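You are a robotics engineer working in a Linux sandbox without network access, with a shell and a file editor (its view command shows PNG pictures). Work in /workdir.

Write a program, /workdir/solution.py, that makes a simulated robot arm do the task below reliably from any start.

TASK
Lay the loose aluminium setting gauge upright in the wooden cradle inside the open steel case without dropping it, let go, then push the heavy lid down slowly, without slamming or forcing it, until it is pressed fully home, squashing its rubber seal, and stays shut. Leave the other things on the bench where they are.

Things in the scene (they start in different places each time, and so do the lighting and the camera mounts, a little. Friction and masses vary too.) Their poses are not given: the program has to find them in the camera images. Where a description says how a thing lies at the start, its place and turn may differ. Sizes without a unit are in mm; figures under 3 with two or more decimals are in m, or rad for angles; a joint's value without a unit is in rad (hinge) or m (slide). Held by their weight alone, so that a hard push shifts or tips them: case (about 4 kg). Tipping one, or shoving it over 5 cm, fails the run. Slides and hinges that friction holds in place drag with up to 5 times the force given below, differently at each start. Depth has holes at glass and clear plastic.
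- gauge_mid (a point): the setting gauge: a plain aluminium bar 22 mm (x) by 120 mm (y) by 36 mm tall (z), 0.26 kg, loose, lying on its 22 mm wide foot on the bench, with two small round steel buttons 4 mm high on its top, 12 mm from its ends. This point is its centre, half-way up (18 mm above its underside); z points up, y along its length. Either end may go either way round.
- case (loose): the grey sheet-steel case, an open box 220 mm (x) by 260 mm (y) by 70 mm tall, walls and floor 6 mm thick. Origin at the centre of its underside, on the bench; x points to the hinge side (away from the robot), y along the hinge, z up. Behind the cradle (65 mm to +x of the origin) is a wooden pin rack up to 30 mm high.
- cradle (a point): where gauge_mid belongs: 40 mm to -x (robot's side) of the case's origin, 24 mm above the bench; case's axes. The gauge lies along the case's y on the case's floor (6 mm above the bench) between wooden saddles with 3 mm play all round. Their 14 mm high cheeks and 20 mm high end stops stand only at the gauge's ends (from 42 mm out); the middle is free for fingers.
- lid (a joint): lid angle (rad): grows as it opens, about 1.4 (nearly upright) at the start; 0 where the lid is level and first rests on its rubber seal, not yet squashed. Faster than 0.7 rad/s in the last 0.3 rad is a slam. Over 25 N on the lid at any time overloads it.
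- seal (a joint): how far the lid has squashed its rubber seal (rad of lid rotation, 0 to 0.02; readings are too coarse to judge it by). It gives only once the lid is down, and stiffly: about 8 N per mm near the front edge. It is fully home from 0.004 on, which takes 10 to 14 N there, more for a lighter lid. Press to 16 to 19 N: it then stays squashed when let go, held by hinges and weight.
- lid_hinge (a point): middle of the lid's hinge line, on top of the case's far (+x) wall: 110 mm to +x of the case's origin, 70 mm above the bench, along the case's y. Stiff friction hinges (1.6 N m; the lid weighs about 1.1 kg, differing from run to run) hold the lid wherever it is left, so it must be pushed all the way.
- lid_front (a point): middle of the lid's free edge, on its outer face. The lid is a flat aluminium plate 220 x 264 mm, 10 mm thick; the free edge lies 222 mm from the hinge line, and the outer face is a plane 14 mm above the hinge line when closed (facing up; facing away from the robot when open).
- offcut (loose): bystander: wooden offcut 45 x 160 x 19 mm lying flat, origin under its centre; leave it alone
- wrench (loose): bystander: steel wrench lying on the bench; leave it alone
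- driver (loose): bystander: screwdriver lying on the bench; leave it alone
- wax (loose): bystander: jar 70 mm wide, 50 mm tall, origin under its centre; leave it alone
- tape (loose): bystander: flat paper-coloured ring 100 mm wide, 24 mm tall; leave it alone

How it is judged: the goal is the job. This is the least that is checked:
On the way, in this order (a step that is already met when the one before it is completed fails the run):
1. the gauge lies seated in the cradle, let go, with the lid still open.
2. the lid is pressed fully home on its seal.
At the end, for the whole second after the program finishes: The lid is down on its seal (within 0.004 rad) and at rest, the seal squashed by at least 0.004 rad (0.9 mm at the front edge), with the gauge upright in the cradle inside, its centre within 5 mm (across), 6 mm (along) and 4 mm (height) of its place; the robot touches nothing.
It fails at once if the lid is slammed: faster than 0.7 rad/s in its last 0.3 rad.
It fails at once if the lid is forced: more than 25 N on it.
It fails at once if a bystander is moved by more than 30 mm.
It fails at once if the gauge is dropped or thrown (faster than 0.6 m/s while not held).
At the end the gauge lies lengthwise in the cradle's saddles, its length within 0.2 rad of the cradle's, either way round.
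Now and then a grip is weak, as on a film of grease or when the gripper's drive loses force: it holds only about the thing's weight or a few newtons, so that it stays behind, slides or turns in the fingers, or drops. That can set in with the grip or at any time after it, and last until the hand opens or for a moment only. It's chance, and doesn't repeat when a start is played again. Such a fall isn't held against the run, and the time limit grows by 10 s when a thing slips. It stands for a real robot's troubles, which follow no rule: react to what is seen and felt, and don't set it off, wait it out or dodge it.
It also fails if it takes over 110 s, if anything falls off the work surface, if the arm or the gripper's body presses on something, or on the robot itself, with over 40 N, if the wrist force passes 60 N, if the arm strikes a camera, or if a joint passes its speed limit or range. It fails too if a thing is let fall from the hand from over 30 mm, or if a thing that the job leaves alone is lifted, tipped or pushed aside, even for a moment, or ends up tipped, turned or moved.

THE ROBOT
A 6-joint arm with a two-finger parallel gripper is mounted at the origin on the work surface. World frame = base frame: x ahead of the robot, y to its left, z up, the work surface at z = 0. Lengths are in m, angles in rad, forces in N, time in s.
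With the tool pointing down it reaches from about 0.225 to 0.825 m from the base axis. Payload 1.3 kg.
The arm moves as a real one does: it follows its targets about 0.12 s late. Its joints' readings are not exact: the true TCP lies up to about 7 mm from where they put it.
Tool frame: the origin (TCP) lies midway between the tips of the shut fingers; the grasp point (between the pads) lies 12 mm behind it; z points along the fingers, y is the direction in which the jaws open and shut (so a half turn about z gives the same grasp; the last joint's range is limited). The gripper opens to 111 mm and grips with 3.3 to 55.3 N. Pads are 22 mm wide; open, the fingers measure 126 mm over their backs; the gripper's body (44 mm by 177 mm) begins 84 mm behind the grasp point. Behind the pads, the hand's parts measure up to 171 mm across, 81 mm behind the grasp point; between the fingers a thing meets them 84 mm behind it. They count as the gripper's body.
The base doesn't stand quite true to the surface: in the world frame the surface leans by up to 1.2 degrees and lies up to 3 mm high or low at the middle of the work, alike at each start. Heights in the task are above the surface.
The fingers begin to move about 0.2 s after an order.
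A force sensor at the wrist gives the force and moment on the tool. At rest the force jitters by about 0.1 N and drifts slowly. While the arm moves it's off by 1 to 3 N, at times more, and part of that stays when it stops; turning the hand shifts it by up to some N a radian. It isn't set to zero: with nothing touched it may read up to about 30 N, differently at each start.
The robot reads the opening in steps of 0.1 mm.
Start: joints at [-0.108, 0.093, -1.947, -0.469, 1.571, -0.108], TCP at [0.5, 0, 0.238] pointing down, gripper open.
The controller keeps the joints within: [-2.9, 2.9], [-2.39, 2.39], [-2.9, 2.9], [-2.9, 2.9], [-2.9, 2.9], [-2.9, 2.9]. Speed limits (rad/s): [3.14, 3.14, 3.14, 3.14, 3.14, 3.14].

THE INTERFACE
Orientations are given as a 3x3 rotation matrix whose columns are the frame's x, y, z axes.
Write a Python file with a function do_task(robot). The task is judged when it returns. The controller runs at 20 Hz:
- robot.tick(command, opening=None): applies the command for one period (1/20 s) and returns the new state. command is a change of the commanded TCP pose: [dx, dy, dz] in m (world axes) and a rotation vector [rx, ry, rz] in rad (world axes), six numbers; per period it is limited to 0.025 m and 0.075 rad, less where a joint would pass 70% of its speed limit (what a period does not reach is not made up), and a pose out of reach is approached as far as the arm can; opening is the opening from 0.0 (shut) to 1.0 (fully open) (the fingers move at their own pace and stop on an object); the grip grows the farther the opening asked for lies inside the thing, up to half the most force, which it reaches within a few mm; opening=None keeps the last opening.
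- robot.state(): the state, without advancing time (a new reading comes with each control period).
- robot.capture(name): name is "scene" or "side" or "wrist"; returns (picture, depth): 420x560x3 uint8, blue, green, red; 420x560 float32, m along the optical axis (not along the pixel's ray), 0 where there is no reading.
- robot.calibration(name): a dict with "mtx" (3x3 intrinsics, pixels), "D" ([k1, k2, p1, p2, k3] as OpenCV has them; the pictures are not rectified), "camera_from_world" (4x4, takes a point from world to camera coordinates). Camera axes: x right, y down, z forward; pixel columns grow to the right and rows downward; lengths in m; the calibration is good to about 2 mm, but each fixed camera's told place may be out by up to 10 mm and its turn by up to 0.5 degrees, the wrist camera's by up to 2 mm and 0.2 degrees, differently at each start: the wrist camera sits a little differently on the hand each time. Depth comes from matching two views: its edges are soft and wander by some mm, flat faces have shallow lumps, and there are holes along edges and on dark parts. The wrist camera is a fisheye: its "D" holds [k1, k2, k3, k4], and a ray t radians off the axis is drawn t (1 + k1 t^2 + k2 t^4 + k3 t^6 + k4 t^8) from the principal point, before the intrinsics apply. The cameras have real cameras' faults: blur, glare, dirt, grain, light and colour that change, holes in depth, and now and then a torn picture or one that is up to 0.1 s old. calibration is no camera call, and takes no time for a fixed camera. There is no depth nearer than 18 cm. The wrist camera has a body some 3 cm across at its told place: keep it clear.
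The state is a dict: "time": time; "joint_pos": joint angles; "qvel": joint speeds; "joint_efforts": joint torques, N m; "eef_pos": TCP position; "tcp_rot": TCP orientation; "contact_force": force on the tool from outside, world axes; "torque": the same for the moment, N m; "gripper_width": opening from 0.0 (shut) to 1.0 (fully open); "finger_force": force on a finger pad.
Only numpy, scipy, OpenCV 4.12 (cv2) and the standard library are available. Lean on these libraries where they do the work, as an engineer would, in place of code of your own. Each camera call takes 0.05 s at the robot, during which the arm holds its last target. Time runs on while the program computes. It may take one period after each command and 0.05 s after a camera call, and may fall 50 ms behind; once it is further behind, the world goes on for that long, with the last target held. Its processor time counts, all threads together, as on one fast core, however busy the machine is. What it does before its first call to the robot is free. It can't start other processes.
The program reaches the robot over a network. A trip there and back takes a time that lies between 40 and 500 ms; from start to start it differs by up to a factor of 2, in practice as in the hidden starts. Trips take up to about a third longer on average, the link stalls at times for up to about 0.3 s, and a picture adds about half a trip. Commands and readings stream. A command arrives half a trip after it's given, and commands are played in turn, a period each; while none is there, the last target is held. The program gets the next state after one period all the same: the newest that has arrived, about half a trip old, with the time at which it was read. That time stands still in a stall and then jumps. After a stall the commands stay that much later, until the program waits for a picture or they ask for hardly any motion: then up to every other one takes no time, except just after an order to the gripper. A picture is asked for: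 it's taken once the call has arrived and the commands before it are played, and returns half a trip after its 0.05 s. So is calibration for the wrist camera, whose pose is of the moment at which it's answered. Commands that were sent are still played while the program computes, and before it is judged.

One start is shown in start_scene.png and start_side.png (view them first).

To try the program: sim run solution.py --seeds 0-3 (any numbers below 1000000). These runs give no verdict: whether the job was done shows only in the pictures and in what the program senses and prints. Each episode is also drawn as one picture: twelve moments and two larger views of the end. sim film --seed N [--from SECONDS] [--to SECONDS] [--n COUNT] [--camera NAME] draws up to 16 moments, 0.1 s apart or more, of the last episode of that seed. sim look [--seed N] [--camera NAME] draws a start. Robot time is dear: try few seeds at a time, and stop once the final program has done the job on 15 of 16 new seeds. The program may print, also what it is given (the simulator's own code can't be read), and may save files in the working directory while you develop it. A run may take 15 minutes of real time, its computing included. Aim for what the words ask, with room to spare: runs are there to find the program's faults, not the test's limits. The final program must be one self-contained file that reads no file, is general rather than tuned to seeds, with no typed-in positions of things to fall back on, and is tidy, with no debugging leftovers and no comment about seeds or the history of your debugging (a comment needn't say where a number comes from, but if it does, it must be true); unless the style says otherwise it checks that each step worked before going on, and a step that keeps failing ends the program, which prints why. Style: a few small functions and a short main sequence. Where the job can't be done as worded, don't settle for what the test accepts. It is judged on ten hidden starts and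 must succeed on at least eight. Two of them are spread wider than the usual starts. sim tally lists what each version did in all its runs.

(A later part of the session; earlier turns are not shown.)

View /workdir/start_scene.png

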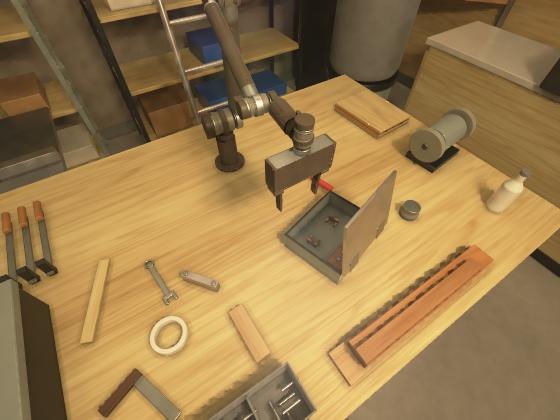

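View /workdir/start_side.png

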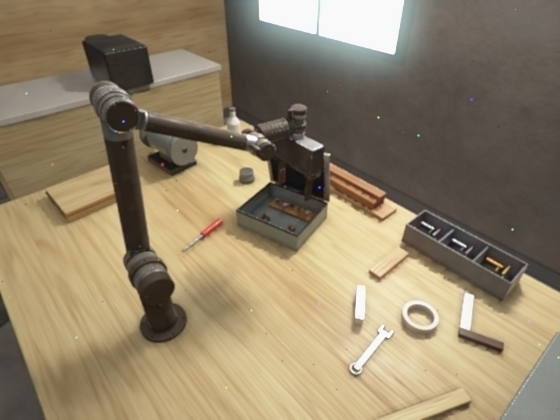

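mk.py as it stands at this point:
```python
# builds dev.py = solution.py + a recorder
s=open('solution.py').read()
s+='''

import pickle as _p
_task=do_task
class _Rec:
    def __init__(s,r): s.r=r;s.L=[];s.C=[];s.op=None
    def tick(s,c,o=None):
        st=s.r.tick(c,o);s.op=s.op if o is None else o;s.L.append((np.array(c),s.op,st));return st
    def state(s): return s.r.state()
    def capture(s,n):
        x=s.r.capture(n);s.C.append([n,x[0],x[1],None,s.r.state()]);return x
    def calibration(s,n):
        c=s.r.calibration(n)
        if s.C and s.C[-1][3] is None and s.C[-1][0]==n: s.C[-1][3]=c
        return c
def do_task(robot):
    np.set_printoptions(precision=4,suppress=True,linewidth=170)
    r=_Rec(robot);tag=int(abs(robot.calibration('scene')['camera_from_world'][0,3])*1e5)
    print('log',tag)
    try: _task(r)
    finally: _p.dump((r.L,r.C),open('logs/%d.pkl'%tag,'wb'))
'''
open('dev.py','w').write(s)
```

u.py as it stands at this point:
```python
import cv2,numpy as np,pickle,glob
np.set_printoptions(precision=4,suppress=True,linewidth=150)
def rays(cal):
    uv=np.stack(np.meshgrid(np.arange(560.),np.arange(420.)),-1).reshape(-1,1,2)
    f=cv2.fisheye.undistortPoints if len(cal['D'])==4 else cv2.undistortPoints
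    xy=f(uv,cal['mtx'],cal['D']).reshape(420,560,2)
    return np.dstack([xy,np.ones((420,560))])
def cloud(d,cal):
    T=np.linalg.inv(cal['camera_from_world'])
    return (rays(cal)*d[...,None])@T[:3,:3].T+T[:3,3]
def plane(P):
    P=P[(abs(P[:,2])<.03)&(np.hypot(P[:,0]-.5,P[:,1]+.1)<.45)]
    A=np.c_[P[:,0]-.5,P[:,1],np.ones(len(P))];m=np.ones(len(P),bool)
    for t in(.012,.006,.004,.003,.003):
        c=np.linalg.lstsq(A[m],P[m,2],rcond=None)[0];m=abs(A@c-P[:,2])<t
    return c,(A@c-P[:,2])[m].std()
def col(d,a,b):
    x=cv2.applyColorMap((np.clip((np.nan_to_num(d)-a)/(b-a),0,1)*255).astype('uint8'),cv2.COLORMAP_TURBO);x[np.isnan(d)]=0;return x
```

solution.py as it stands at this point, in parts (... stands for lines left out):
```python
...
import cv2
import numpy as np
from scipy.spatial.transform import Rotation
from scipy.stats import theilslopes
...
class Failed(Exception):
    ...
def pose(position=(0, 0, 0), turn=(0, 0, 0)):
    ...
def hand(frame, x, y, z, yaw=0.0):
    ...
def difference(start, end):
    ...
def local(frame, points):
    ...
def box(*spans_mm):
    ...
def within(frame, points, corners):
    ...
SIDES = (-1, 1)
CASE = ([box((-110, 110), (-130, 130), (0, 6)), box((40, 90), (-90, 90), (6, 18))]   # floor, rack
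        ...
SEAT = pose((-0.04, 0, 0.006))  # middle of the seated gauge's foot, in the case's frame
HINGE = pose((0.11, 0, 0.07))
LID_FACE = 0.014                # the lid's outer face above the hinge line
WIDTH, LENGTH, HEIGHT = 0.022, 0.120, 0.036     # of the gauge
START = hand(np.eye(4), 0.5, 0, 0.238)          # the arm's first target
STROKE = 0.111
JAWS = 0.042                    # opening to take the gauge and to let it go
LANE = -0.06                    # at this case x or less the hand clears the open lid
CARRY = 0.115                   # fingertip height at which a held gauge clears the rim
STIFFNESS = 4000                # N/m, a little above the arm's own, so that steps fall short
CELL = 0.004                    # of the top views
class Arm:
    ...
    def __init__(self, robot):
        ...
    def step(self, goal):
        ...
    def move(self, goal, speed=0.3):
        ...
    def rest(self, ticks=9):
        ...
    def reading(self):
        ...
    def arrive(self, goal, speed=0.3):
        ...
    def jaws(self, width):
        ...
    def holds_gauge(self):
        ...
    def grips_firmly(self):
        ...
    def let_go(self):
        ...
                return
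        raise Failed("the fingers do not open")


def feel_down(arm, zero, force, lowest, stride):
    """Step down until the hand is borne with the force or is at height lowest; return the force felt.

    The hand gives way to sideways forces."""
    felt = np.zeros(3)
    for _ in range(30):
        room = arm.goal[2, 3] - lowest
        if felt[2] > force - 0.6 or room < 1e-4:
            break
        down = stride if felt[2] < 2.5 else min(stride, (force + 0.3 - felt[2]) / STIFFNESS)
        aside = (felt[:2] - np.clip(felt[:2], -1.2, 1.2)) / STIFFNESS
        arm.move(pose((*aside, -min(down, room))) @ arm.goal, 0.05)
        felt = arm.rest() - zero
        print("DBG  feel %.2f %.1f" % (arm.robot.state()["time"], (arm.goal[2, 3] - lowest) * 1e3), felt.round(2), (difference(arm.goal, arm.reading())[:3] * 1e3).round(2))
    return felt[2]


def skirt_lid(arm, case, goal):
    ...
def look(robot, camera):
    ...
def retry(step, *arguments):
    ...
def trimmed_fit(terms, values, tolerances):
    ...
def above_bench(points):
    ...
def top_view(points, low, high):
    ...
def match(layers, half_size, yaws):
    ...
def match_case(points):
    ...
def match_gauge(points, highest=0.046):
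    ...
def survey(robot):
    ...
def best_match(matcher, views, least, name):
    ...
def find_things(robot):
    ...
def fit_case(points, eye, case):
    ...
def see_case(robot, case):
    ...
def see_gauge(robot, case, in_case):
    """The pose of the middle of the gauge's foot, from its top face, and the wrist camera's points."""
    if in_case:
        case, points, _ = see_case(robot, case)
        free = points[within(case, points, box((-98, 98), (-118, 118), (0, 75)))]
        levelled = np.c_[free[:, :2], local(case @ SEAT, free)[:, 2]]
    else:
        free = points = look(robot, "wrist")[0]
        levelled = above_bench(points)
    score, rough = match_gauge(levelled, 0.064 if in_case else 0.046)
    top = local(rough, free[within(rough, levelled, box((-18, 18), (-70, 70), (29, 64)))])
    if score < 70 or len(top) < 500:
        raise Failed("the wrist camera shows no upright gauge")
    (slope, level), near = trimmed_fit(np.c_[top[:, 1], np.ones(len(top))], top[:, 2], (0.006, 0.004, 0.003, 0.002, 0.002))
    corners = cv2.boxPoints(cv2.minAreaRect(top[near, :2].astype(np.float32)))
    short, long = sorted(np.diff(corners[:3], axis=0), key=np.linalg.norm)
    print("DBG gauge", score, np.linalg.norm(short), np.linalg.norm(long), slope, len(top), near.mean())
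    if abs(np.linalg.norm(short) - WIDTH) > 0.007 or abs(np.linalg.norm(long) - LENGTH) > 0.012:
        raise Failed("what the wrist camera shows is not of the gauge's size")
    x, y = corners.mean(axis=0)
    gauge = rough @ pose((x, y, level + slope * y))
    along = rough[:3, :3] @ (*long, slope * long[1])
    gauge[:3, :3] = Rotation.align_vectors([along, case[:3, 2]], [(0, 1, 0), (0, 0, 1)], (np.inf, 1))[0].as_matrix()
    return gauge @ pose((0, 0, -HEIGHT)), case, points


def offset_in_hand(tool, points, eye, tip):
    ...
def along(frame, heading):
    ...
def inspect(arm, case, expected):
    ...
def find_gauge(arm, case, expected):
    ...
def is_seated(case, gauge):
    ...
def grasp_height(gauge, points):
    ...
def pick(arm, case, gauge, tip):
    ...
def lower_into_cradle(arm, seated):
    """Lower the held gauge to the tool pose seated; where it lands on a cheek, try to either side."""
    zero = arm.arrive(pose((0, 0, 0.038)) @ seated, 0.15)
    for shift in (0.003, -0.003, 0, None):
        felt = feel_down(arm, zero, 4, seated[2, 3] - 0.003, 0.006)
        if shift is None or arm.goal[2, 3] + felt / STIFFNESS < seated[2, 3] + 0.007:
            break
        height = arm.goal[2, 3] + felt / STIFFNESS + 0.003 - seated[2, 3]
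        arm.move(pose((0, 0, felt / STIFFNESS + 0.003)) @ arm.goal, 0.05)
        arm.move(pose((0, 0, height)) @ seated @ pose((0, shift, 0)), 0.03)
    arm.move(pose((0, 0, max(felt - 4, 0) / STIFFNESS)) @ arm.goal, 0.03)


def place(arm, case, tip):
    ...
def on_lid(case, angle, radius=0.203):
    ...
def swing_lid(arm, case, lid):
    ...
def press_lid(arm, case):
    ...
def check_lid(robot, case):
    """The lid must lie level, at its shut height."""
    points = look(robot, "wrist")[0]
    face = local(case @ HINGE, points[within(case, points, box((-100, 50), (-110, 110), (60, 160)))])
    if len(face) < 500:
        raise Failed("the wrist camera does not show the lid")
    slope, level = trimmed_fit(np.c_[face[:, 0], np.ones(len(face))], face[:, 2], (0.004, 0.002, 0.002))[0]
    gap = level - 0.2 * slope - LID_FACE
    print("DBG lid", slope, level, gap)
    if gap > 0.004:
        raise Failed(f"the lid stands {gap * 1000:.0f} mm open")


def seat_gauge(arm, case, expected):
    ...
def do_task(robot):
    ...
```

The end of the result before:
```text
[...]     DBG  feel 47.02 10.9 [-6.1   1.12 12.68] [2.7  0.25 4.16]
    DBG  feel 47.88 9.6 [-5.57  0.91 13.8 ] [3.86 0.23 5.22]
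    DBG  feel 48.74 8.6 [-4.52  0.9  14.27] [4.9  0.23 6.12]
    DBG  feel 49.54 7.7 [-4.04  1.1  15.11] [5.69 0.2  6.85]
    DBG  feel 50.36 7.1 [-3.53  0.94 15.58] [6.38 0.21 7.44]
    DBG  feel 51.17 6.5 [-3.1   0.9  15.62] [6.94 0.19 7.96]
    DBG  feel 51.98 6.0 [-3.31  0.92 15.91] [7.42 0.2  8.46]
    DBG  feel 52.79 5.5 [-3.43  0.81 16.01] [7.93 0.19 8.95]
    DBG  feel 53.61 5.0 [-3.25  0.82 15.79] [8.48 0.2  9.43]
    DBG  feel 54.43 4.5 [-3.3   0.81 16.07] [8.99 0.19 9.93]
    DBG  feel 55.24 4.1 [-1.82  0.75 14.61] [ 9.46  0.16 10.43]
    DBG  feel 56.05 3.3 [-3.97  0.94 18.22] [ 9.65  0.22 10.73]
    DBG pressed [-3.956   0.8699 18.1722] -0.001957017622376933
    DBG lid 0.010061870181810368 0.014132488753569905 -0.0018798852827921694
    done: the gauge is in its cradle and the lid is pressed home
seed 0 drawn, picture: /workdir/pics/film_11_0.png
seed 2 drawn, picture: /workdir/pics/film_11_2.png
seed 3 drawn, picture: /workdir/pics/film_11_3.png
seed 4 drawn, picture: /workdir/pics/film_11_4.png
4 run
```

```bash
cd /workdir; python3 - <<'E'
s=open('solution.py').read()
s=s.replace("The hand gives way to sideways forces.","The hand gives way to sideways forces beyond what a third of that force would hold by friction.")
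s=s.replace("aside = (felt[:2] - np.clip(felt[:2], -1.2, 1.2)) / STIFFNESS",
"aside = felt[:2] * max(0, 1 - 0.4 * force / (np.hypot(*felt[:2]) + 1e-9)) / STIFFNESS")
s=s.replace("The hand gives way to sideways forces beyond what a third of that force would hold by friction.","The hand gives way to sideways forces of more than 0.4 times that force.")
s=s.replace("felt = feel_down(arm, zero, 4, seated[2, 3] - 0.003, 0.006)","felt = feel_down(arm, zero, 4, seated[2, 3] - 0.001, 0.0065)")
s=s.replace("""    arm.move(pose((0, 0, max(felt - 4, 0) / STIFFNESS)) @ arm.goal, 0.03)
""","""    if felt < 2:
        felt = feel_down(arm, zero, 3, seated[2, 3] - 0.005, 0.002)
    arm.move(pose((0, 0, max(felt - 4, 0) / STIFFNESS)) @ arm.goal, 0.03)
""")
s=s.replace("""    points = look(robot, "wrist")[0]
    face = local(case @ HINGE, points[within(case, points, box((-100, 50), (-110, 110), (60, 160)))])
""","""    points = look(robot, "wrist")[0]
    face = np.c_[local(case, points)[:, :2], above_bench(points)[:, 2]]
    face = local(HINGE, face[within(np.eye(4), face, box((-100, 50), (-110, 110), (60, 160)))])
""")
open('solution.py','w').write(s)
E
python3 mk.py; sim run dev.py --seeds 5-12 > r.txt; grep -v "DBG case\|DBG match\|drawn" r.txt | awk '!/feel/ || $4<14 || $0~/ 1[0-9]\.[0-9]+ *\] \[/'
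```

```text
seed 5: ran (60.68 s, 1.39 s of it while the program computed)
  peaks (forces smoothed over 0.04 s; joint_speed as a share of its limit): {'wrist_N': 20.14, 'joint_speed': 0.44}
  printed:
    log 22420
    DBG lid angle 1.3773561133419765
    DBG late [ 0.0039  0.004   0.0008  0.0047 -0.0058  0.0057]
    DBG late [0.0023 0.0024 0.0002 0.0006 0.     0.0048]
    DBG late [-0.0026 -0.0032  0.0003 -0.0018  0.0009 -0.0056]
    DBG late [-0.0024 -0.003   0.0003 -0.0009 -0.0002 -0.0057]
    DBG gauge 163.0 0.021807998 0.11887346 -5.8625871150507195e-05 4730 0.8433403805496829
    DBG seat [ 0.0922 -0.4628 -0.0048] [ 0.4629  0.8863 -0.0095]
    DBG grip 16.0583 0.008 0.021806425485961123 27.6284122467041
    DBG lift [ 0.1185 -0.0933 -3.4325] 0.021806425485961123 27.626387178897858
    DBG hover 22.4333 0.021806425485961123 27.626731395721436
    DBG held -0.0009660269598241872 0.0007299217100439868
    DBG  feel 28.79 13.0 [0.03 0.15 0.23] [0.14 0.64 0.  ]
    DBG  feel 29.80 6.5 [-0.11 -0.02  0.03] [0.15 0.65 0.01]
    DBG  feel 30.81 0.0 [-0.4   0.34  4.38] [ 0.95 -0.04  0.8 ]
    DBG gauge 165.0 0.022057137 0.119007945 -0.01373274827827114 4937 0.8243872797245291
    DBG seat [ 0.0019  0.0003 -0.0002] [0.     1.     0.0007]
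    DBG  feel 52.60 12.0 [-6.17  0.33 11.45] [0.7  0.54 1.55]
    DBG  feel 53.46 10.4 [-9.32  0.35 15.86] [0.73 0.62 2.23]
    DBG  feel 54.26 9.9 [-8.81  0.33 16.2 ] [1.28 0.59 2.68]
    DBG  feel 55.07 9.5 [-7.42  0.43 14.84] [1.72 0.54 3.15]
    DBG  feel 55.86 8.8 [-9.73  0.4  18.26] [1.84 0.6  3.41]
    DBG pressed [-9.7286  0.4174 18.2629] -0.0038028627075296223
    DBG lid 0.011738348587937073 0.01390542331534621 -0.002442246402241206
    done: the gauge is in its cradle and the lid is pressed home
seed 6: ran (59.16 s, 1.48 s of it while the program computed)
  peaks (forces smoothed over 0.04 s; joint_speed as a share of its limit): {'wrist_N': 19.86, 'joint_speed': 0.45}
  printed:
    log 20896
    DBG lid angle 1.507641734874001
    DBG gauge 165.0 0.021760065 0.118566774 -0.0005713364982820769 4821 0.8458825969715826
    DBG seat [-0.0017 -0.3596 -0.0041] [-0.468  -0.8837  0.0109]
    DBG grip 10.7833 0.008 0.021806425485961123 27.61302888393402
    DBG lift [-0.3093  0.301  -2.7101] 0.021806425485961123 27.610439658164978
    DBG hover 15.6583 0.021806425485961123 27.610395848751068
    DBG held -0.00040792890669885673 0.0007172060578846534
    DBG  feel 22.23 13.0 [-0.15 -0.04  0.07] [ 0.01 -0.01  0.51]
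    DBG  feel 23.23 6.5 [-0.07  0.04  0.26] [-0.    0.05  0.5 ]
    DBG  feel 24.25 0.0 [-0.81 -0.07  4.65] [ 0.91 -0.56  1.38]
    DBG gauge 166.0 0.021990418 0.11876762 -0.01201646924487039 4922 0.8108492482730597
    DBG seat [ 0.0019 -0.0004 -0.0001] [ 0.0043 -1.      0.0007]
    DBG  feel 46.78 12.0 [-5.33  0.34  6.89] [-0.03 -0.01  0.94]
    DBG  feel 47.70 9.3 [-10.73   0.07  14.59] [0.01 0.09 2.04]
    DBG  feel 48.52 8.5 [-10.08   0.24  15.06] [0.92 0.08 2.78]
    DBG  feel 49.32 7.8 [-9.3   0.34 15.28] [1.65 0.06 3.39]
    DBG  feel 50.15 7.2 [-9.16  0.38 15.83] [2.21 0.02 3.9 ]
    DBG  feel 50.97 6.7 [-8.55  0.42 16.22] [ 2.73 -0.01  4.34]
    DBG  feel 51.78 6.3 [-8.4   0.47 16.56] [ 3.1  -0.02  4.65]
    DBG  feel 52.61 6.0 [-8.07  0.44 16.71] [ 3.43 -0.04  4.94]
    DBG  feel 53.42 5.7 [-7.16  0.59 15.62] [ 3.68 -0.07  5.25]
    DBG  feel 54.24 5.1 [-8.88  0.44 18.53] [ 3.74 -0.05  5.4 ]
    DBG pressed [-8.9943  0.4247 18.4867] -0.005456305129444214
    DBG lid 0.013091934075302028 0.014076721323507853 -0.0025416654915525524
    done: the gauge is in its cradle and the lid is pressed home
seed 7: ran (58.87 s, 1.43 s of it while the program computed)
  peaks (forces smoothed over 0.04 s; joint_speed as a share of its limit): {'wrist_N': 19.42, 'joint_speed': 0.44}
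  printed:
    log 24720
    DBG lid angle 1.416555867047658
    DBG gauge 164.0 0.021580108 0.11932815 0.010860801078528758 4749 0.8374394609391451
    DBG seat [ 0.1841 -0.5506 -0.0016] [-0.4933  0.8698 -0.0103]
    DBG grip 13.45 0.008 0.021806425485961123 27.64950603246689
    DBG lift [-0.1039 -0.0125 -2.0492] 0.021806425485961123 27.6493638753891
    DBG hover 20.9083 0.021806425485961123 27.64931559562683
    DBG held 2.964505477595636e-05 -0.0004103159529457688
    DBG  feel 27.08 13.0 [ 0.2  -0.2  -0.23] [ 0.02 -0.06  0.49]
    DBG  feel 28.08 6.5 [ 0.01 -0.31  0.03] [ 0.04 -0.07  0.51]
    DBG  feel 29.12 0.0 [-1.08 -0.09  4.78] [0.89 0.05 1.34]
    DBG gauge 165.0 0.021703318 0.119764976 -0.019799248341690927 4948 0.8401374292643492
    DBG seat [ 0.0008  0.0012 -0.    ] [ 0.0052 -1.      0.001 ]
    DBG  feel 50.85 12.0 [-4.58 -2.78 10.73] [ 0.67 -0.41  1.67]
    DBG  feel 51.68 10.2 [-7.51 -4.02 15.6 ] [ 0.72 -0.1   2.45]
    DBG  feel 52.48 9.7 [-7.74 -4.16 16.35] [1.06 0.09 2.86]
    DBG  feel 53.28 9.3 [-6.58 -3.77 14.97] [1.4  0.21 3.26]
    DBG  feel 54.08 8.6 [-8.39 -4.3  18.15] [1.56 0.43 3.53]
    DBG pressed [-8.4665 -4.3516 18.2081] -0.0038590696540944935
    DBG lid 0.011625402590505523 0.014081606431874215 -0.0022434740862268907
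    done: the gauge is in its cradle and the lid is pressed home
seed 8: ran (52.03 s, 1.48 s of it while the program computed)
  peaks (forces smoothed over 0.04 s; joint_speed as a share of its limit): {'wrist_N': 19.92, 'joint_speed': 0.43}
  printed:
    log 19336
    DBG lid angle 1.4735688323900857
    DBG gauge 165.0 0.021928495 0.11922506 0.009064085632602387 4765 0.8421825813221406
    DBG seat [-0.1426 -0.3323 -0.0053] [ 0.0421 -0.9991  0.0055]
    DBG grip 9.65 0.008 0.021806425485961123 27.63675570487976
    DBG lift [ 0.0166  0.1928 -2.3815] 0.021806425485961123 27.63604760169983
    DBG hover 14.675 0.021806425485961123 27.635951042175293
    DBG held -0.00015881123326470098 -0.00044356684913458844
    DBG  feel 20.80 13.0 [ 0.05 -0.28 -0.11] [-0.    0.01  0.51]
    DBG  feel 21.77 6.5 [ 0.24  0.03 -0.28] [-0.01  0.03  0.51]
    DBG  feel 22.76 0.0 [-0.3  -0.    3.51] [0.82 0.11 1.37]
    DBG gauge 161.0 0.021561824 0.1184564 0.016571819095157345 4858 0.8474680938657884
    DBG seat [ 0.0014  0.0001 -0.0001] [-0.0086  1.     -0.001 ]
    DBG  feel 44.81 12.0 [-6.75 -0.58  9.19] [ 0.06 -0.01  1.55]
    DBG  feel 45.65 9.8 [-11.31  -1.22  14.73] [ 0.1  -0.08  2.54]
    DBG  feel 46.48 9.1 [-8.36 -0.88 12.64] [1.1  0.06 3.39]
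    DBG  feel 47.31 7.8 [-11.2   -1.18  17.11] [1.48 0.06 4.1 ]
    DBG pressed [-11.1265  -1.1031  17.0657] -0.004111974098821691
    DBG lid 0.011656878895930266 0.014014950919569315 -0.002316424859616738
    done: the gauge is in its cradle and the lid is pressed home
seed 9: ran (56.66 s, 1.43 s of it while the program computed)
  peaks (forces smoothed over 0.04 s; joint_speed as a share of its limit): {'wrist_N': 20.32, 'joint_speed': 0.48}
  printed:
    log 25677
    DBG lid angle 1.468536185428904
    DBG gauge 163.0 0.021906612 0.11861519 -0.005013472363797511 4828 0.8421706710853355
    DBG seat [ 0.0023 -0.3893 -0.0046] [ 0.7553  0.6554 -0.0076]
    DBG grip 11.1833 0.008 0.021806425485961123 27.620557844638824
    DBG lift [-0.0296 -0.0542 -3.2639] 0.021806425485961123 27.618354856967926
    DBG hover 16.2083 0.021806425485961123 27.61929452419281
    DBG held -0.00036890829887526594 0.0008006225756095053
    DBG  feel 22.43 13.0 [ 0.04  0.05 -0.3 ] [-0.01  0.1   0.52]
    DBG  feel 23.43 6.5 [-0.21  0.05 -0.27] [-0.01  0.05  0.5 ]
    DBG  feel 24.40 0.0 [-1.48 -0.72  6.5 ] [1.1  0.02 1.53]
    DBG gauge 165.0 0.021777568 0.119061604 0.01926742872077047 4892 0.8178659035159443
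    DBG seat [ 0.0023  0.0006 -0.0001] [-0.0016  1.      0.0007]
    DBG  feel 46.33 12.0 [-3.37 -0.36  6.1 ] [0.01 0.25 0.83]
    DBG  feel 47.23 9.1 [-9.47 -1.67 14.69] [0.04 0.33 1.89]
    DBG  feel 48.02 8.3 [-9.43 -1.72 15.84] [0.64 0.45 2.46]
    DBG  feel 48.81 7.8 [-8.83 -1.58 16.13] [1.26 0.56 2.93]
    DBG  feel 49.61 7.4 [-8.44 -1.42 16.22] [1.72 0.64 3.3 ]
    DBG  feel 50.39 7.0 [-8.29 -1.5  16.67] [2.09 0.69 3.62]
    DBG  feel 51.17 6.7 [-7.07 -1.02 15.12] [2.41 0.73 3.96]
    DBG  feel 51.97 6.0 [-9.27 -1.56 18.84] [2.47 0.78 4.14]
    DBG pressed [-9.2781 -1.5615 18.8227] -0.005810983550576104
    DBG lid 0.014429819090637562 0.013887437243318564 -0.0029985265748089483
    done: the gauge is in its cradle and the lid is pressed home
seed 10: ran (55.31 s, 1.68 s of it while the program computed)
  peaks (forces smoothed over 0.04 s; joint_speed as a share of its limit): {'wrist_N': 19.96, 'joint_speed': 0.46}
  printed:
    log 23304
    DBG lid angle 1.4417490532060435
    DBG gauge 166.0 0.021924876 0.11868816 0.007408731366385321 4769 0.8372824491507653
    DBG seat [ 0.0146 -0.3769 -0.0031] [-0.7074  0.7067 -0.0082]
    DBG grip 10.9583 0.008 0.021806425485961123 27.626534700393677
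    DBG lift [ 0.1789 -0.1248 -2.4572] 0.021806425485961123 27.624838650226593
    DBG hover 17.1833 0.021806425485961123 27.625306248664856
    DBG held -0.00046734899577358796 -0.001189733475818907
    DBG  feel 23.67 13.0 [ 0.1  -0.26 -0.16] [-0.01 -0.07  0.5 ]
    DBG  feel 24.69 6.5 [ 0.21 -0.11  0.06] [ 0.01 -0.04  0.51]
    DBG  feel 25.73 0.0 [-0.89 -0.16  5.95] [ 1.13 -0.22  1.54]
    DBG gauge 165.0 0.021537116 0.11869767 -0.013843690573371438 4918 0.8466856445709638
    DBG seat [ 0.0017  0.0003 -0.0001] [-0.0039  1.     -0.0001]
    DBG  feel 47.88 12.0 [-7.94  1.04 13.21] [0.3  0.14 1.78]
    DBG  feel 48.70 10.9 [-9.62  1.42 16.35] [0.54 0.15 2.32]
    DBG  feel 49.54 10.5 [-7.6   1.13 14.11] [1.16 0.01 2.78]
    DBG  feel 50.38 9.6 [-10.     1.51  18.06] [1.37 0.04 3.18]
    DBG pressed [-10.0249   1.5241  18.0788] -0.003248659506266821
    DBG lid 0.013937538239777522 0.014115135413994732 -0.0026723722339607736
    done: the gauge is in its cradle and the lid is pressed home
seed 11: ran (58.1 s, 1.52 s of it while the program computed)
  peaks (forces smoothed over 0.04 s; joint_speed as a share of its limit): {'wrist_N': 19.76, 'joint_speed': 0.45}
  printed:
    log 25469
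    DBG lid angle 1.3917694132578071
    DBG gauge 164.0 0.021757087 0.11880709 0.008972046666137604 4688 0.8455631399317406
    DBG seat [ 0.076  -0.4409 -0.0047] [-0.9536  0.301  -0.0045]
    DBG grip 11.2583 0.008 0.021806425485961123 27.58285403251648
    DBG lift [ 0.1711 -0.1474 -3.2394] 0.021806425485961123 27.5842747092247
    DBG hover 18.4667 0.021806425485961123 27.58410930633545
    DBG held -0.0009694536547411939 0.0008211160161876348
    DBG  feel 24.76 13.0 [-0.23 -0.09  0.37] [ 0.03 -0.07  0.52]
    DBG  feel 25.75 6.5 [-0.09 -0.39  0.32] [-0.   -0.06  0.5 ]
    DBG  feel 26.75 0.0 [-0.64 -0.32  2.53] [ 0.55 -0.04  1.11]
    DBG gauge 164.0 0.021760186 0.11982347 -0.014446535684929344 4941 0.8431491600890508
    DBG seat [ 0.0003  0.001  -0.    ] [ 0.0006 -1.      0.0001]
    DBG  feel 48.45 12.0 [-8.16  0.07 12.01] [0.32 0.3  2.18]
    DBG  feel 49.27 10.6 [-10.2    0.12  15.13] [0.64 0.39 3.01]
    DBG  feel 50.09 9.9 [-8.67  0.21 14.01] [1.36 0.3  3.73]
    DBG  feel 50.88 8.9 [-10.03   0.27  16.48] [1.8  0.38 4.28]
    DBG  feel 51.67 8.6 [-8.55  0.19 15.67] [2.49 0.27 4.66]
    DBG  feel 52.48 8.1 [-7.64  0.2  15.02] [2.84 0.22 5.22]
    DBG  feel 53.27 7.4 [-9.45  0.16 17.89] [3.06 0.31 5.59]
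    DBG pressed [-9.3726  0.1388 17.8385] -0.003036424107312405
    DBG lid 0.012696070367799418 0.014084825372132133 -0.002454388701427751
    done: the gauge is in its cradle and the lid is pressed home
seed 12: ran (52.77 s, 1.51 s of it while the program computed)
  peaks (forces smoothed over 0.04 s; joint_speed as a share of its limit): {'wrist_N': 19.54, 'joint_speed': 0.44}
  printed:
    log 24529
    DBG lid angle 1.4150474388106364
    DBG gauge 157.0 0.021962151 0.118825294 0.004337324096338483 4990 0.8296593186372746
    DBG seat [-0.0942 -0.3009 -0.0033] [-0.9852 -0.1713 -0.0009]
    DBG grip 9.95 0.008 0.021806425485961123 27.56151169538498
    DBG lift [-0.0458 -0.1089 -1.9455] 0.021806425485961123 27.557547390460968
    DBG hover 14.4917 0.021806425485961123 27.557533979415894
    DBG held -0.0008567349263724905 -0.0001483471458664544
    DBG  feel 20.73 13.0 [ 0.19  0.2  -0.2 ] [ 0.02 -0.12  0.51]
    DBG  feel 21.73 6.5 [-0.1   0.   -0.16] [-0.02 -0.05  0.48]
    DBG  feel 22.74 0.0 [-1.85  0.03  6.77] [ 1.4  -0.07  2.01]
    DBG gauge 164.0 0.022001358 0.11950438 -0.012355276699035954 4949 0.8254192766215397
    DBG seat [ 0.0023  0.0002 -0.0002] [0.0051 1.     0.0001]
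    DBG  feel 44.62 12.0 [-2.87  0.24  4.56] [0.06 0.16 0.78]
    DBG  feel 45.52 9.0 [-8.94  0.3  13.02] [0.15 0.42 2.01]
    DBG  feel 46.31 7.8 [-10.01   0.07  15.14] [0.64 0.43 2.79]
    DBG  feel 47.09 7.1 [-8.4   0.23 13.91] [1.32 0.35 3.51]
    DBG  feel 47.93 6.2 [-10.5    0.14  17.24] [1.69 0.42 4.  ]
    DBG pressed [-10.458    0.1894  17.3381] -0.005834796055867356
    DBG lid 0.013046261017942054 0.013931448637205636 -0.002677803566382775
    done: the gauge is in its cradle and the lid is pressed home
8 run
```

```bash
cd /workdir; python3 - <<'E'
from u import *
import solution as S
L,C=pickle.load(open('logs/22420.pkl','rb'))
g=np.array([.5,0,.238]);G=[]
for c,o,s in L: g=g+c[:3];G.append(g)
for i,(c,o,s) in enumerate(L):
    if 4<s['time']<14.5 and i%3==0: print(round(s['time'],2),G[i],((s['eef_pos']-G[i])*1e3).round(1),s['joint_pos'],s['contact_force'].round(1))
for f in glob.glob('logs/*.pkl'):
    L,C=pickle.load(open(f,'rb'));z=np.array([s['eef_pos'] for c,o,s in L]);F=np.array([s['contact_force'] for c,o,s in L]);q=np.array([s['joint_pos'] for c,o,s in L])
    i0=np.argmax(z[:,2]>.31);i1=i0+np.argmax(z[i0:,2]<.11);t=np.array([s['time'] for c,o,s in L])
    v=np.linalg.norm(np.diff(z,axis=0),axis=1)/np.maximum(np.diff(t),.03);m=(np.arange(len(v))>i0)&(z[1:,2]<.16)&(np.diff(z[:,2])<0)
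    print(f,'arcF',np.linalg.norm(F[i0:i1]-F[i0],axis=1).max().round(1),'rmax',np.hypot(*z[:,:2].T).max().round(3),'q3',q[:,2].max().round(2),'q6',abs(q[:,5]).max().round(2),'w',(v[m].max()/.205).round(2))
E
```

```text
4.07 [ 0.4285 -0.0117  0.199 ] [ 1.1 42.2  1.2] [-0.0543 -0.019  -2.1974 -0.6077  1.5711 -0.0237] [ 1.2 -4.8 -1.5]
4.22 [ 0.4277 -0.0418  0.1986] [ 1.5 53.7  1.4] [-0.0978 -0.0219 -2.2011 -0.6086  1.5708 -0.1034] [ 1.6 -5.2 -1.4]
4.37 [ 0.4268 -0.0769  0.198 ] [ 1.8 64.1  1.6] [-0.1552 -0.0228 -2.2032 -0.6099  1.5706 -0.2093] [ 2.2 -5.4 -1.5]
4.52 [ 0.4257 -0.1159  0.1974] [ 1.4 73.2  2.4] [-0.2251 -0.0228 -2.2032 -0.6117  1.5706 -0.3393] [ 0.5 -5.  -1.7]
4.66 [ 0.4246 -0.1577  0.1968] [-1.1 82.9  1.4] [-0.2999 -0.0171 -2.202  -0.6132  1.5706 -0.481 ] [ 1.6 -5.2 -2.6]
4.82 [ 0.4235 -0.2009  0.1962] [-1.2 85.5  1.5] [-0.3896  0.003  -2.1844 -0.6158  1.5705 -0.6548] [ 0.4 -4.8 -3.2]
4.96 [ 0.4223 -0.2441  0.1955] [-0.9 89.7  1.6] [-0.471   0.0306 -2.1579 -0.6167  1.5704 -0.8165] [ 0.1 -4.5 -2.2]
5.11 [ 0.4212 -0.2859  0.1949] [-0.6 88.6  1.8] [-0.5543  0.0685 -2.1191 -0.6167  1.5704 -0.9846] [ 1.3 -4.3 -1.9]
5.26 [ 0.4201 -0.325   0.1943] [ 0.2 84.3  2.5] [-0.631   0.1131 -2.0702 -0.6162  1.5703 -1.1464] [ 1.4 -5.5 -1.7]
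5.42 [ 0.4192 -0.36    0.1938] [-0.  75.4  2.4] [-0.7025  0.1644 -2.0105 -0.6075  1.5703 -1.3046] [ 1.5 -5.6 -2.1]
5.57 [ 0.4184 -0.3901  0.1933] [-0.3 66.7  2.4] [-0.7599  0.2136 -1.9494 -0.5954  1.5698 -1.4386] [ 1.4 -6.1 -2.2]
5.72 [ 0.4177 -0.4145  0.193 ] [-1.1 55.7  2.2] [-0.8076  0.2606 -1.888  -0.5808  1.5677 -1.5547] [ 0.9 -4.9 -1.3]
5.86 [ 0.4172 -0.4329  0.1927] [-2.6 44.6  2.1] [-0.8461  0.3006 -1.8334 -0.566   1.5678 -1.6463] [ 0.8 -6.  -0.8]
6.02 [ 0.4169 -0.4454  0.1925] [-6.6 28.   1.8] [-0.8821  0.3383 -1.7801 -0.5503  1.5609 -1.7274] [ 0.7 -6.1 -2.2]
6.17 [ 0.4167 -0.4525  0.1924] [-5.2 18.4  1.6] [-0.9017  0.3657 -1.7403 -0.5376  1.57   -1.7839] [ 1.2 -5.6 -1.7]
6.31 [ 0.4166 -0.4554  0.1923] [-6.1  8.2  1.4] [-0.9133  0.3856 -1.7104 -0.5269  1.5616 -1.8172] [ 0.3 -5.8 -2.2]
6.46 [ 0.4166 -0.4558  0.1923] [-2.9  2.7  0.9] [-0.917   0.4002 -1.6893 -0.5195  1.5667 -1.8373] [ 1.  -5.6 -2.1]
6.61 [ 0.4208 -0.4563  0.1893] [-5.3  0.9  3.6] [-0.9177  0.4069 -1.6798 -0.5162  1.5686 -1.8456] [ 0.8 -5.8 -2.2]
6.76 [ 0.4404 -0.4587  0.1752] [-24.2   2.7  17.6] [-0.9176  0.409  -1.677  -0.5153  1.5696 -1.8471] [ 0.7 -6.1 -1.8]
6.92 [ 0.4699 -0.4621  0.1539] [-49.9   3.9  34.6] [-0.9147  0.4239 -1.6668 -0.5177  1.5685 -1.8407] [-0.  -5.7 -1.9]
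7.05 [ 0.4941 -0.465   0.1365] [-56.7   4.7  39.9] [-0.8951  0.4671 -1.6395 -0.5341  1.5695 -1.8214] [ 0.5 -5.6 -1.3]
7.21 [ 0.5029 -0.466   0.1301] [-36.1   2.9  24. ] [-0.8629  0.543  -1.5867 -0.5547  1.5699 -1.7904] [ 0.2 -5.3 -1.5]
7.54 [ 0.5031 -0.4661  0.13  ] [3.4 5.4 0.1] [-0.819   0.6297 -1.5163 -0.5725  1.5782 -1.7563] [ 1.1 -5.2 -1.7]
7.71 [ 0.5031 -0.4661  0.13  ] [-2.3 -2.2  0.8] [-0.828   0.6306 -1.5138 -0.5737  1.5639 -1.7551] [ 0.6 -6.2 -1.9]
7.85 [ 0.5031 -0.4661  0.13  ] [-0.8 -0.9  0.8] [-0.8267  0.6306 -1.5138 -0.5739  1.569  -1.7549] [ 0.8 -6.3 -2.2]
8.01 [ 0.5031 -0.4661  0.13  ] [3.1 3.1 0.9] [-0.8216  0.6306 -1.5138 -0.574   1.5782 -1.7549] [ 1.1 -5.4 -1.8]
8.14 [ 0.5031 -0.4661  0.13  ] [4.  4.1 0.9] [-0.8199  0.6306 -1.5138 -0.5741  1.5789 -1.7549] [ 1.  -5.4 -1.9]
8.46 [ 0.5031 -0.4661  0.13  ] [2.4 2.4 0.7] [-0.8208  0.631  -1.5137 -0.5742  1.5713 -1.7548] [ 1.1 -5.7 -1.8]
8.61 [ 0.5031 -0.4661  0.13  ] [2.3 2.4 0.2] [-0.8209  0.6317 -1.5137 -0.5742  1.5712 -1.7549] [ 1.1 -5.7 -1.6]
8.76 [ 0.5031 -0.4661  0.13  ] [2.3 2.4 0.2] [-0.8209  0.6317 -1.5137 -0.5741  1.5712 -1.7549] [ 1.  -5.8 -1.6]
8.91 [ 0.5031 -0.4661  0.13  ] [2.3 2.5 0.1] [-0.8209  0.6317 -1.5138 -0.5741  1.5712 -1.7548] [ 0.7 -5.8 -1.7]
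9.07 [ 0.5031 -0.4661  0.13  ] [2.3 2.4 0.1] [-0.8209  0.6317 -1.5137 -0.5741  1.5712 -1.7548] [ 0.7 -5.8 -1.7]
9.22 [ 0.5013 -0.468   0.1299] [4.1 4.4 0.2] [-0.8209  0.6317 -1.5138 -0.5741  1.5712 -1.7549] [ 0.9 -5.8 -1.7]
9.53 [ 0.5008 -0.4685  0.1298] [4.6 4.4 0.5] [-0.8235  0.6317 -1.5138 -0.5753  1.5781 -1.7546] [ 0.8 -6.  -1.7]
9.69 [ 0.5008 -0.4685  0.1298] [1.  0.7 0.5] [-0.8274  0.6317 -1.5138 -0.5755  1.5668 -1.7546] [ 1.  -5.7 -1.5]
9.82 [ 0.5008 -0.4685  0.1298] [-0.3 -0.6  0.5] [-0.8297  0.6317 -1.5138 -0.5755  1.5657 -1.7546] [ 0.7 -5.5 -1.7]
9.99 [ 0.5008 -0.4685  0.1298] [-0.4 -0.9  0.5] [-0.8309  0.6317 -1.5137 -0.5754  1.5681 -1.7546] [ 1.  -5.8 -1.8]
10.13 [ 0.5008 -0.4685  0.1298] [-0.3 -0.8  0.5] [-0.831   0.6317 -1.5138 -0.5754  1.5692 -1.7546] [ 1.1 -5.6 -1.8]
10.45 [ 0.5008 -0.4685  0.1298] [-0.2 -0.6  0.5] [-0.8311  0.6317 -1.5138 -0.5754  1.5701 -1.7546] [ 1.1 -5.6 -1.9]
10.59 [ 0.5008 -0.4685  0.1298] [-0.2 -0.6  0.5] [-0.8311  0.6317 -1.5138 -0.5754  1.5702 -1.7546] [ 1.  -5.6 -2. ]
10.74 [ 0.5008 -0.4685  0.1298] [-0.2 -0.6  0.5] [-0.8311  0.6317 -1.5137 -0.5754  1.5703 -1.7546] [ 1.  -5.6 -2. ]
10.89 [ 0.5008 -0.4685  0.1298] [-0.2 -0.6  0.5] [-0.8311  0.6317 -1.5137 -0.5755  1.5703 -1.7546] [ 0.9 -5.7 -1.8]
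11.05 [ 0.5008 -0.4685  0.1298] [-0.1 -0.6  0.5] [-0.8311  0.6317 -1.5137 -0.5754  1.5704 -1.7546] [ 1.1 -5.7 -1.8]
11.19 [ 0.5027 -0.4661  0.1296] [-2.1 -3.   0.7] [-0.831   0.6317 -1.5138 -0.5754  1.5704 -1.7546] [ 1.1 -5.7 -1.8]
11.52 [ 0.5032 -0.4655  0.1295] [-2.4 -3.4  0.8] [-0.8308  0.6317 -1.5138 -0.5754  1.5707 -1.7546] [ 0.9 -5.7 -1.9]
11.67 [ 0.5032 -0.4655  0.1295] [-1.5 -2.5  0.8] [-0.8289  0.6317 -1.5138 -0.5754  1.5708 -1.7546] [ 1.  -5.5 -1.6]
11.82 [ 0.5032 -0.4655  0.1295] [-0.4 -1.3  0.8] [-0.8266  0.6317 -1.5138 -0.5755  1.5709 -1.7549] [ 0.4 -5.9 -1.7]
11.97 [ 0.5032 -0.4655  0.1295] [-0.1 -0.4  0.3] [-0.8254  0.6318 -1.5148 -0.5754  1.5709 -1.7549] [ 0.5 -5.7 -1.7]
12.73 [ 0.5033 -0.4653  0.1293] [ 0.  -0.1  0.5] [-0.8247  0.6317 -1.5151 -0.5755  1.5709 -1.7551] [ 0.6 -5.8 -1.8]
12.88 [ 0.5075 -0.4593  0.1189] [-4.1 -6.1 10.8] [-0.8247  0.6317 -1.5151 -0.5755  1.5709 -1.7551] [ 0.5 -5.8 -1.6]
13.03 [ 0.518  -0.4442  0.0929] [-14.7 -20.8  36.1] [-0.8243  0.6317 -1.5186 -0.5805  1.5708 -1.7551] [ 0.5 -6.  -1.9]
13.18 [ 0.5285 -0.4291  0.0668] [-22.5 -33.9  54.3] [-0.819   0.6423 -1.5304 -0.609   1.5693 -1.7474] [-0.3 -6.7 -1.4]
13.32 [ 0.5327 -0.4231  0.0564] [-14.5 -20.9  36.5] [-0.7873  0.6785 -1.5575 -0.6607  1.5708 -1.7328] [ 0.9 -5.1 -2.4]
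13.48 [ 0.5328 -0.423   0.0556] [-2.1 -2.4 11.6] [-0.7552  0.7157 -1.5772 -0.71    1.5723 -1.7186] [ 0.6 -5.9 -2.2]
13.63 [ 0.5328 -0.423   0.0495] [2.6 3.2 9. ] [-0.7463  0.73   -1.5819 -0.7286  1.5779 -1.7132] [ 1.1 -5.4 -2.2]
13.79 [ 0.5328 -0.423   0.0364] [-0.8 -2.3 20.2] [-0.7521  0.7345 -1.582  -0.7361  1.567  -1.7123] [ 0.9 -5.9 -1.6]
13.93 [ 0.5328 -0.423   0.0211] [-2.4 -3.6 27.5] [-0.754   0.7473 -1.5861 -0.7516  1.5639 -1.7122] [ 1.  -6.2 -1.1]
14.09 [ 0.5328 -0.423   0.01  ] [-0.8 -1.2 23.5] [-0.7527  0.7725 -1.5927 -0.7815  1.5726 -1.7122] [ 0.2 -5.8 -1.6]
14.24 [ 0.5328 -0.423   0.0063] [-0.9 -0.6 12.4] [-0.7514  0.7982 -1.5978 -0.811   1.5703 -1.7122] [ 1.3 -5.4 -2.3]
logs/19298.pkl arcF 10.3 rmax 0.69 q3 -1.27 q6 1.82 w 0.19
logs/20896.pkl arcF 9.3 rmax 0.678 q3 -1.31 q6 1.79 w 0.2
logs/25469.pkl arcF 10.3 rmax 0.727 q3 -1.11 q6 1.95 w 0.19
logs/22327.pkl arcF 9.4 rmax 0.692 q3 -1.25 q6 2.12 w 0.19
logs/24348.pkl arcF 10.3 rmax 0.723 q3 -1.18 q6 1.61 w 0.23
logs/25677.pkl arcF 10.4 rmax 0.632 q3 -1.46 q6 1.65 w 0.18
logs/25771.pkl arcF 9.1 rmax 0.741 q3 -1.05 q6 1.95 w 0.17
logs/22420.pkl arcF 10.6 rmax 0.686 q3 -1.37 q6 2.31 w 0.22
logs/24720.pkl arcF 9.6 rmax 0.656 q3 -1.51 q6 2.11 w 0.17
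logs/23304.pkl arcF 9.8 rmax 0.636 q3 -1.46 q6 1.78 w 0.22
logs/19336.pkl arcF 9.0 rmax 0.732 q3 -1.09 q6 1.53 w 0.17
logs/24529.pkl arcF 8.9 rmax 0.716 q3 -1.15 q6 1.44 w 0.19
logs/22522.pkl arcF 8.1 rmax 0.734 q3 -1.08 q6 1.42 w 0.22
```

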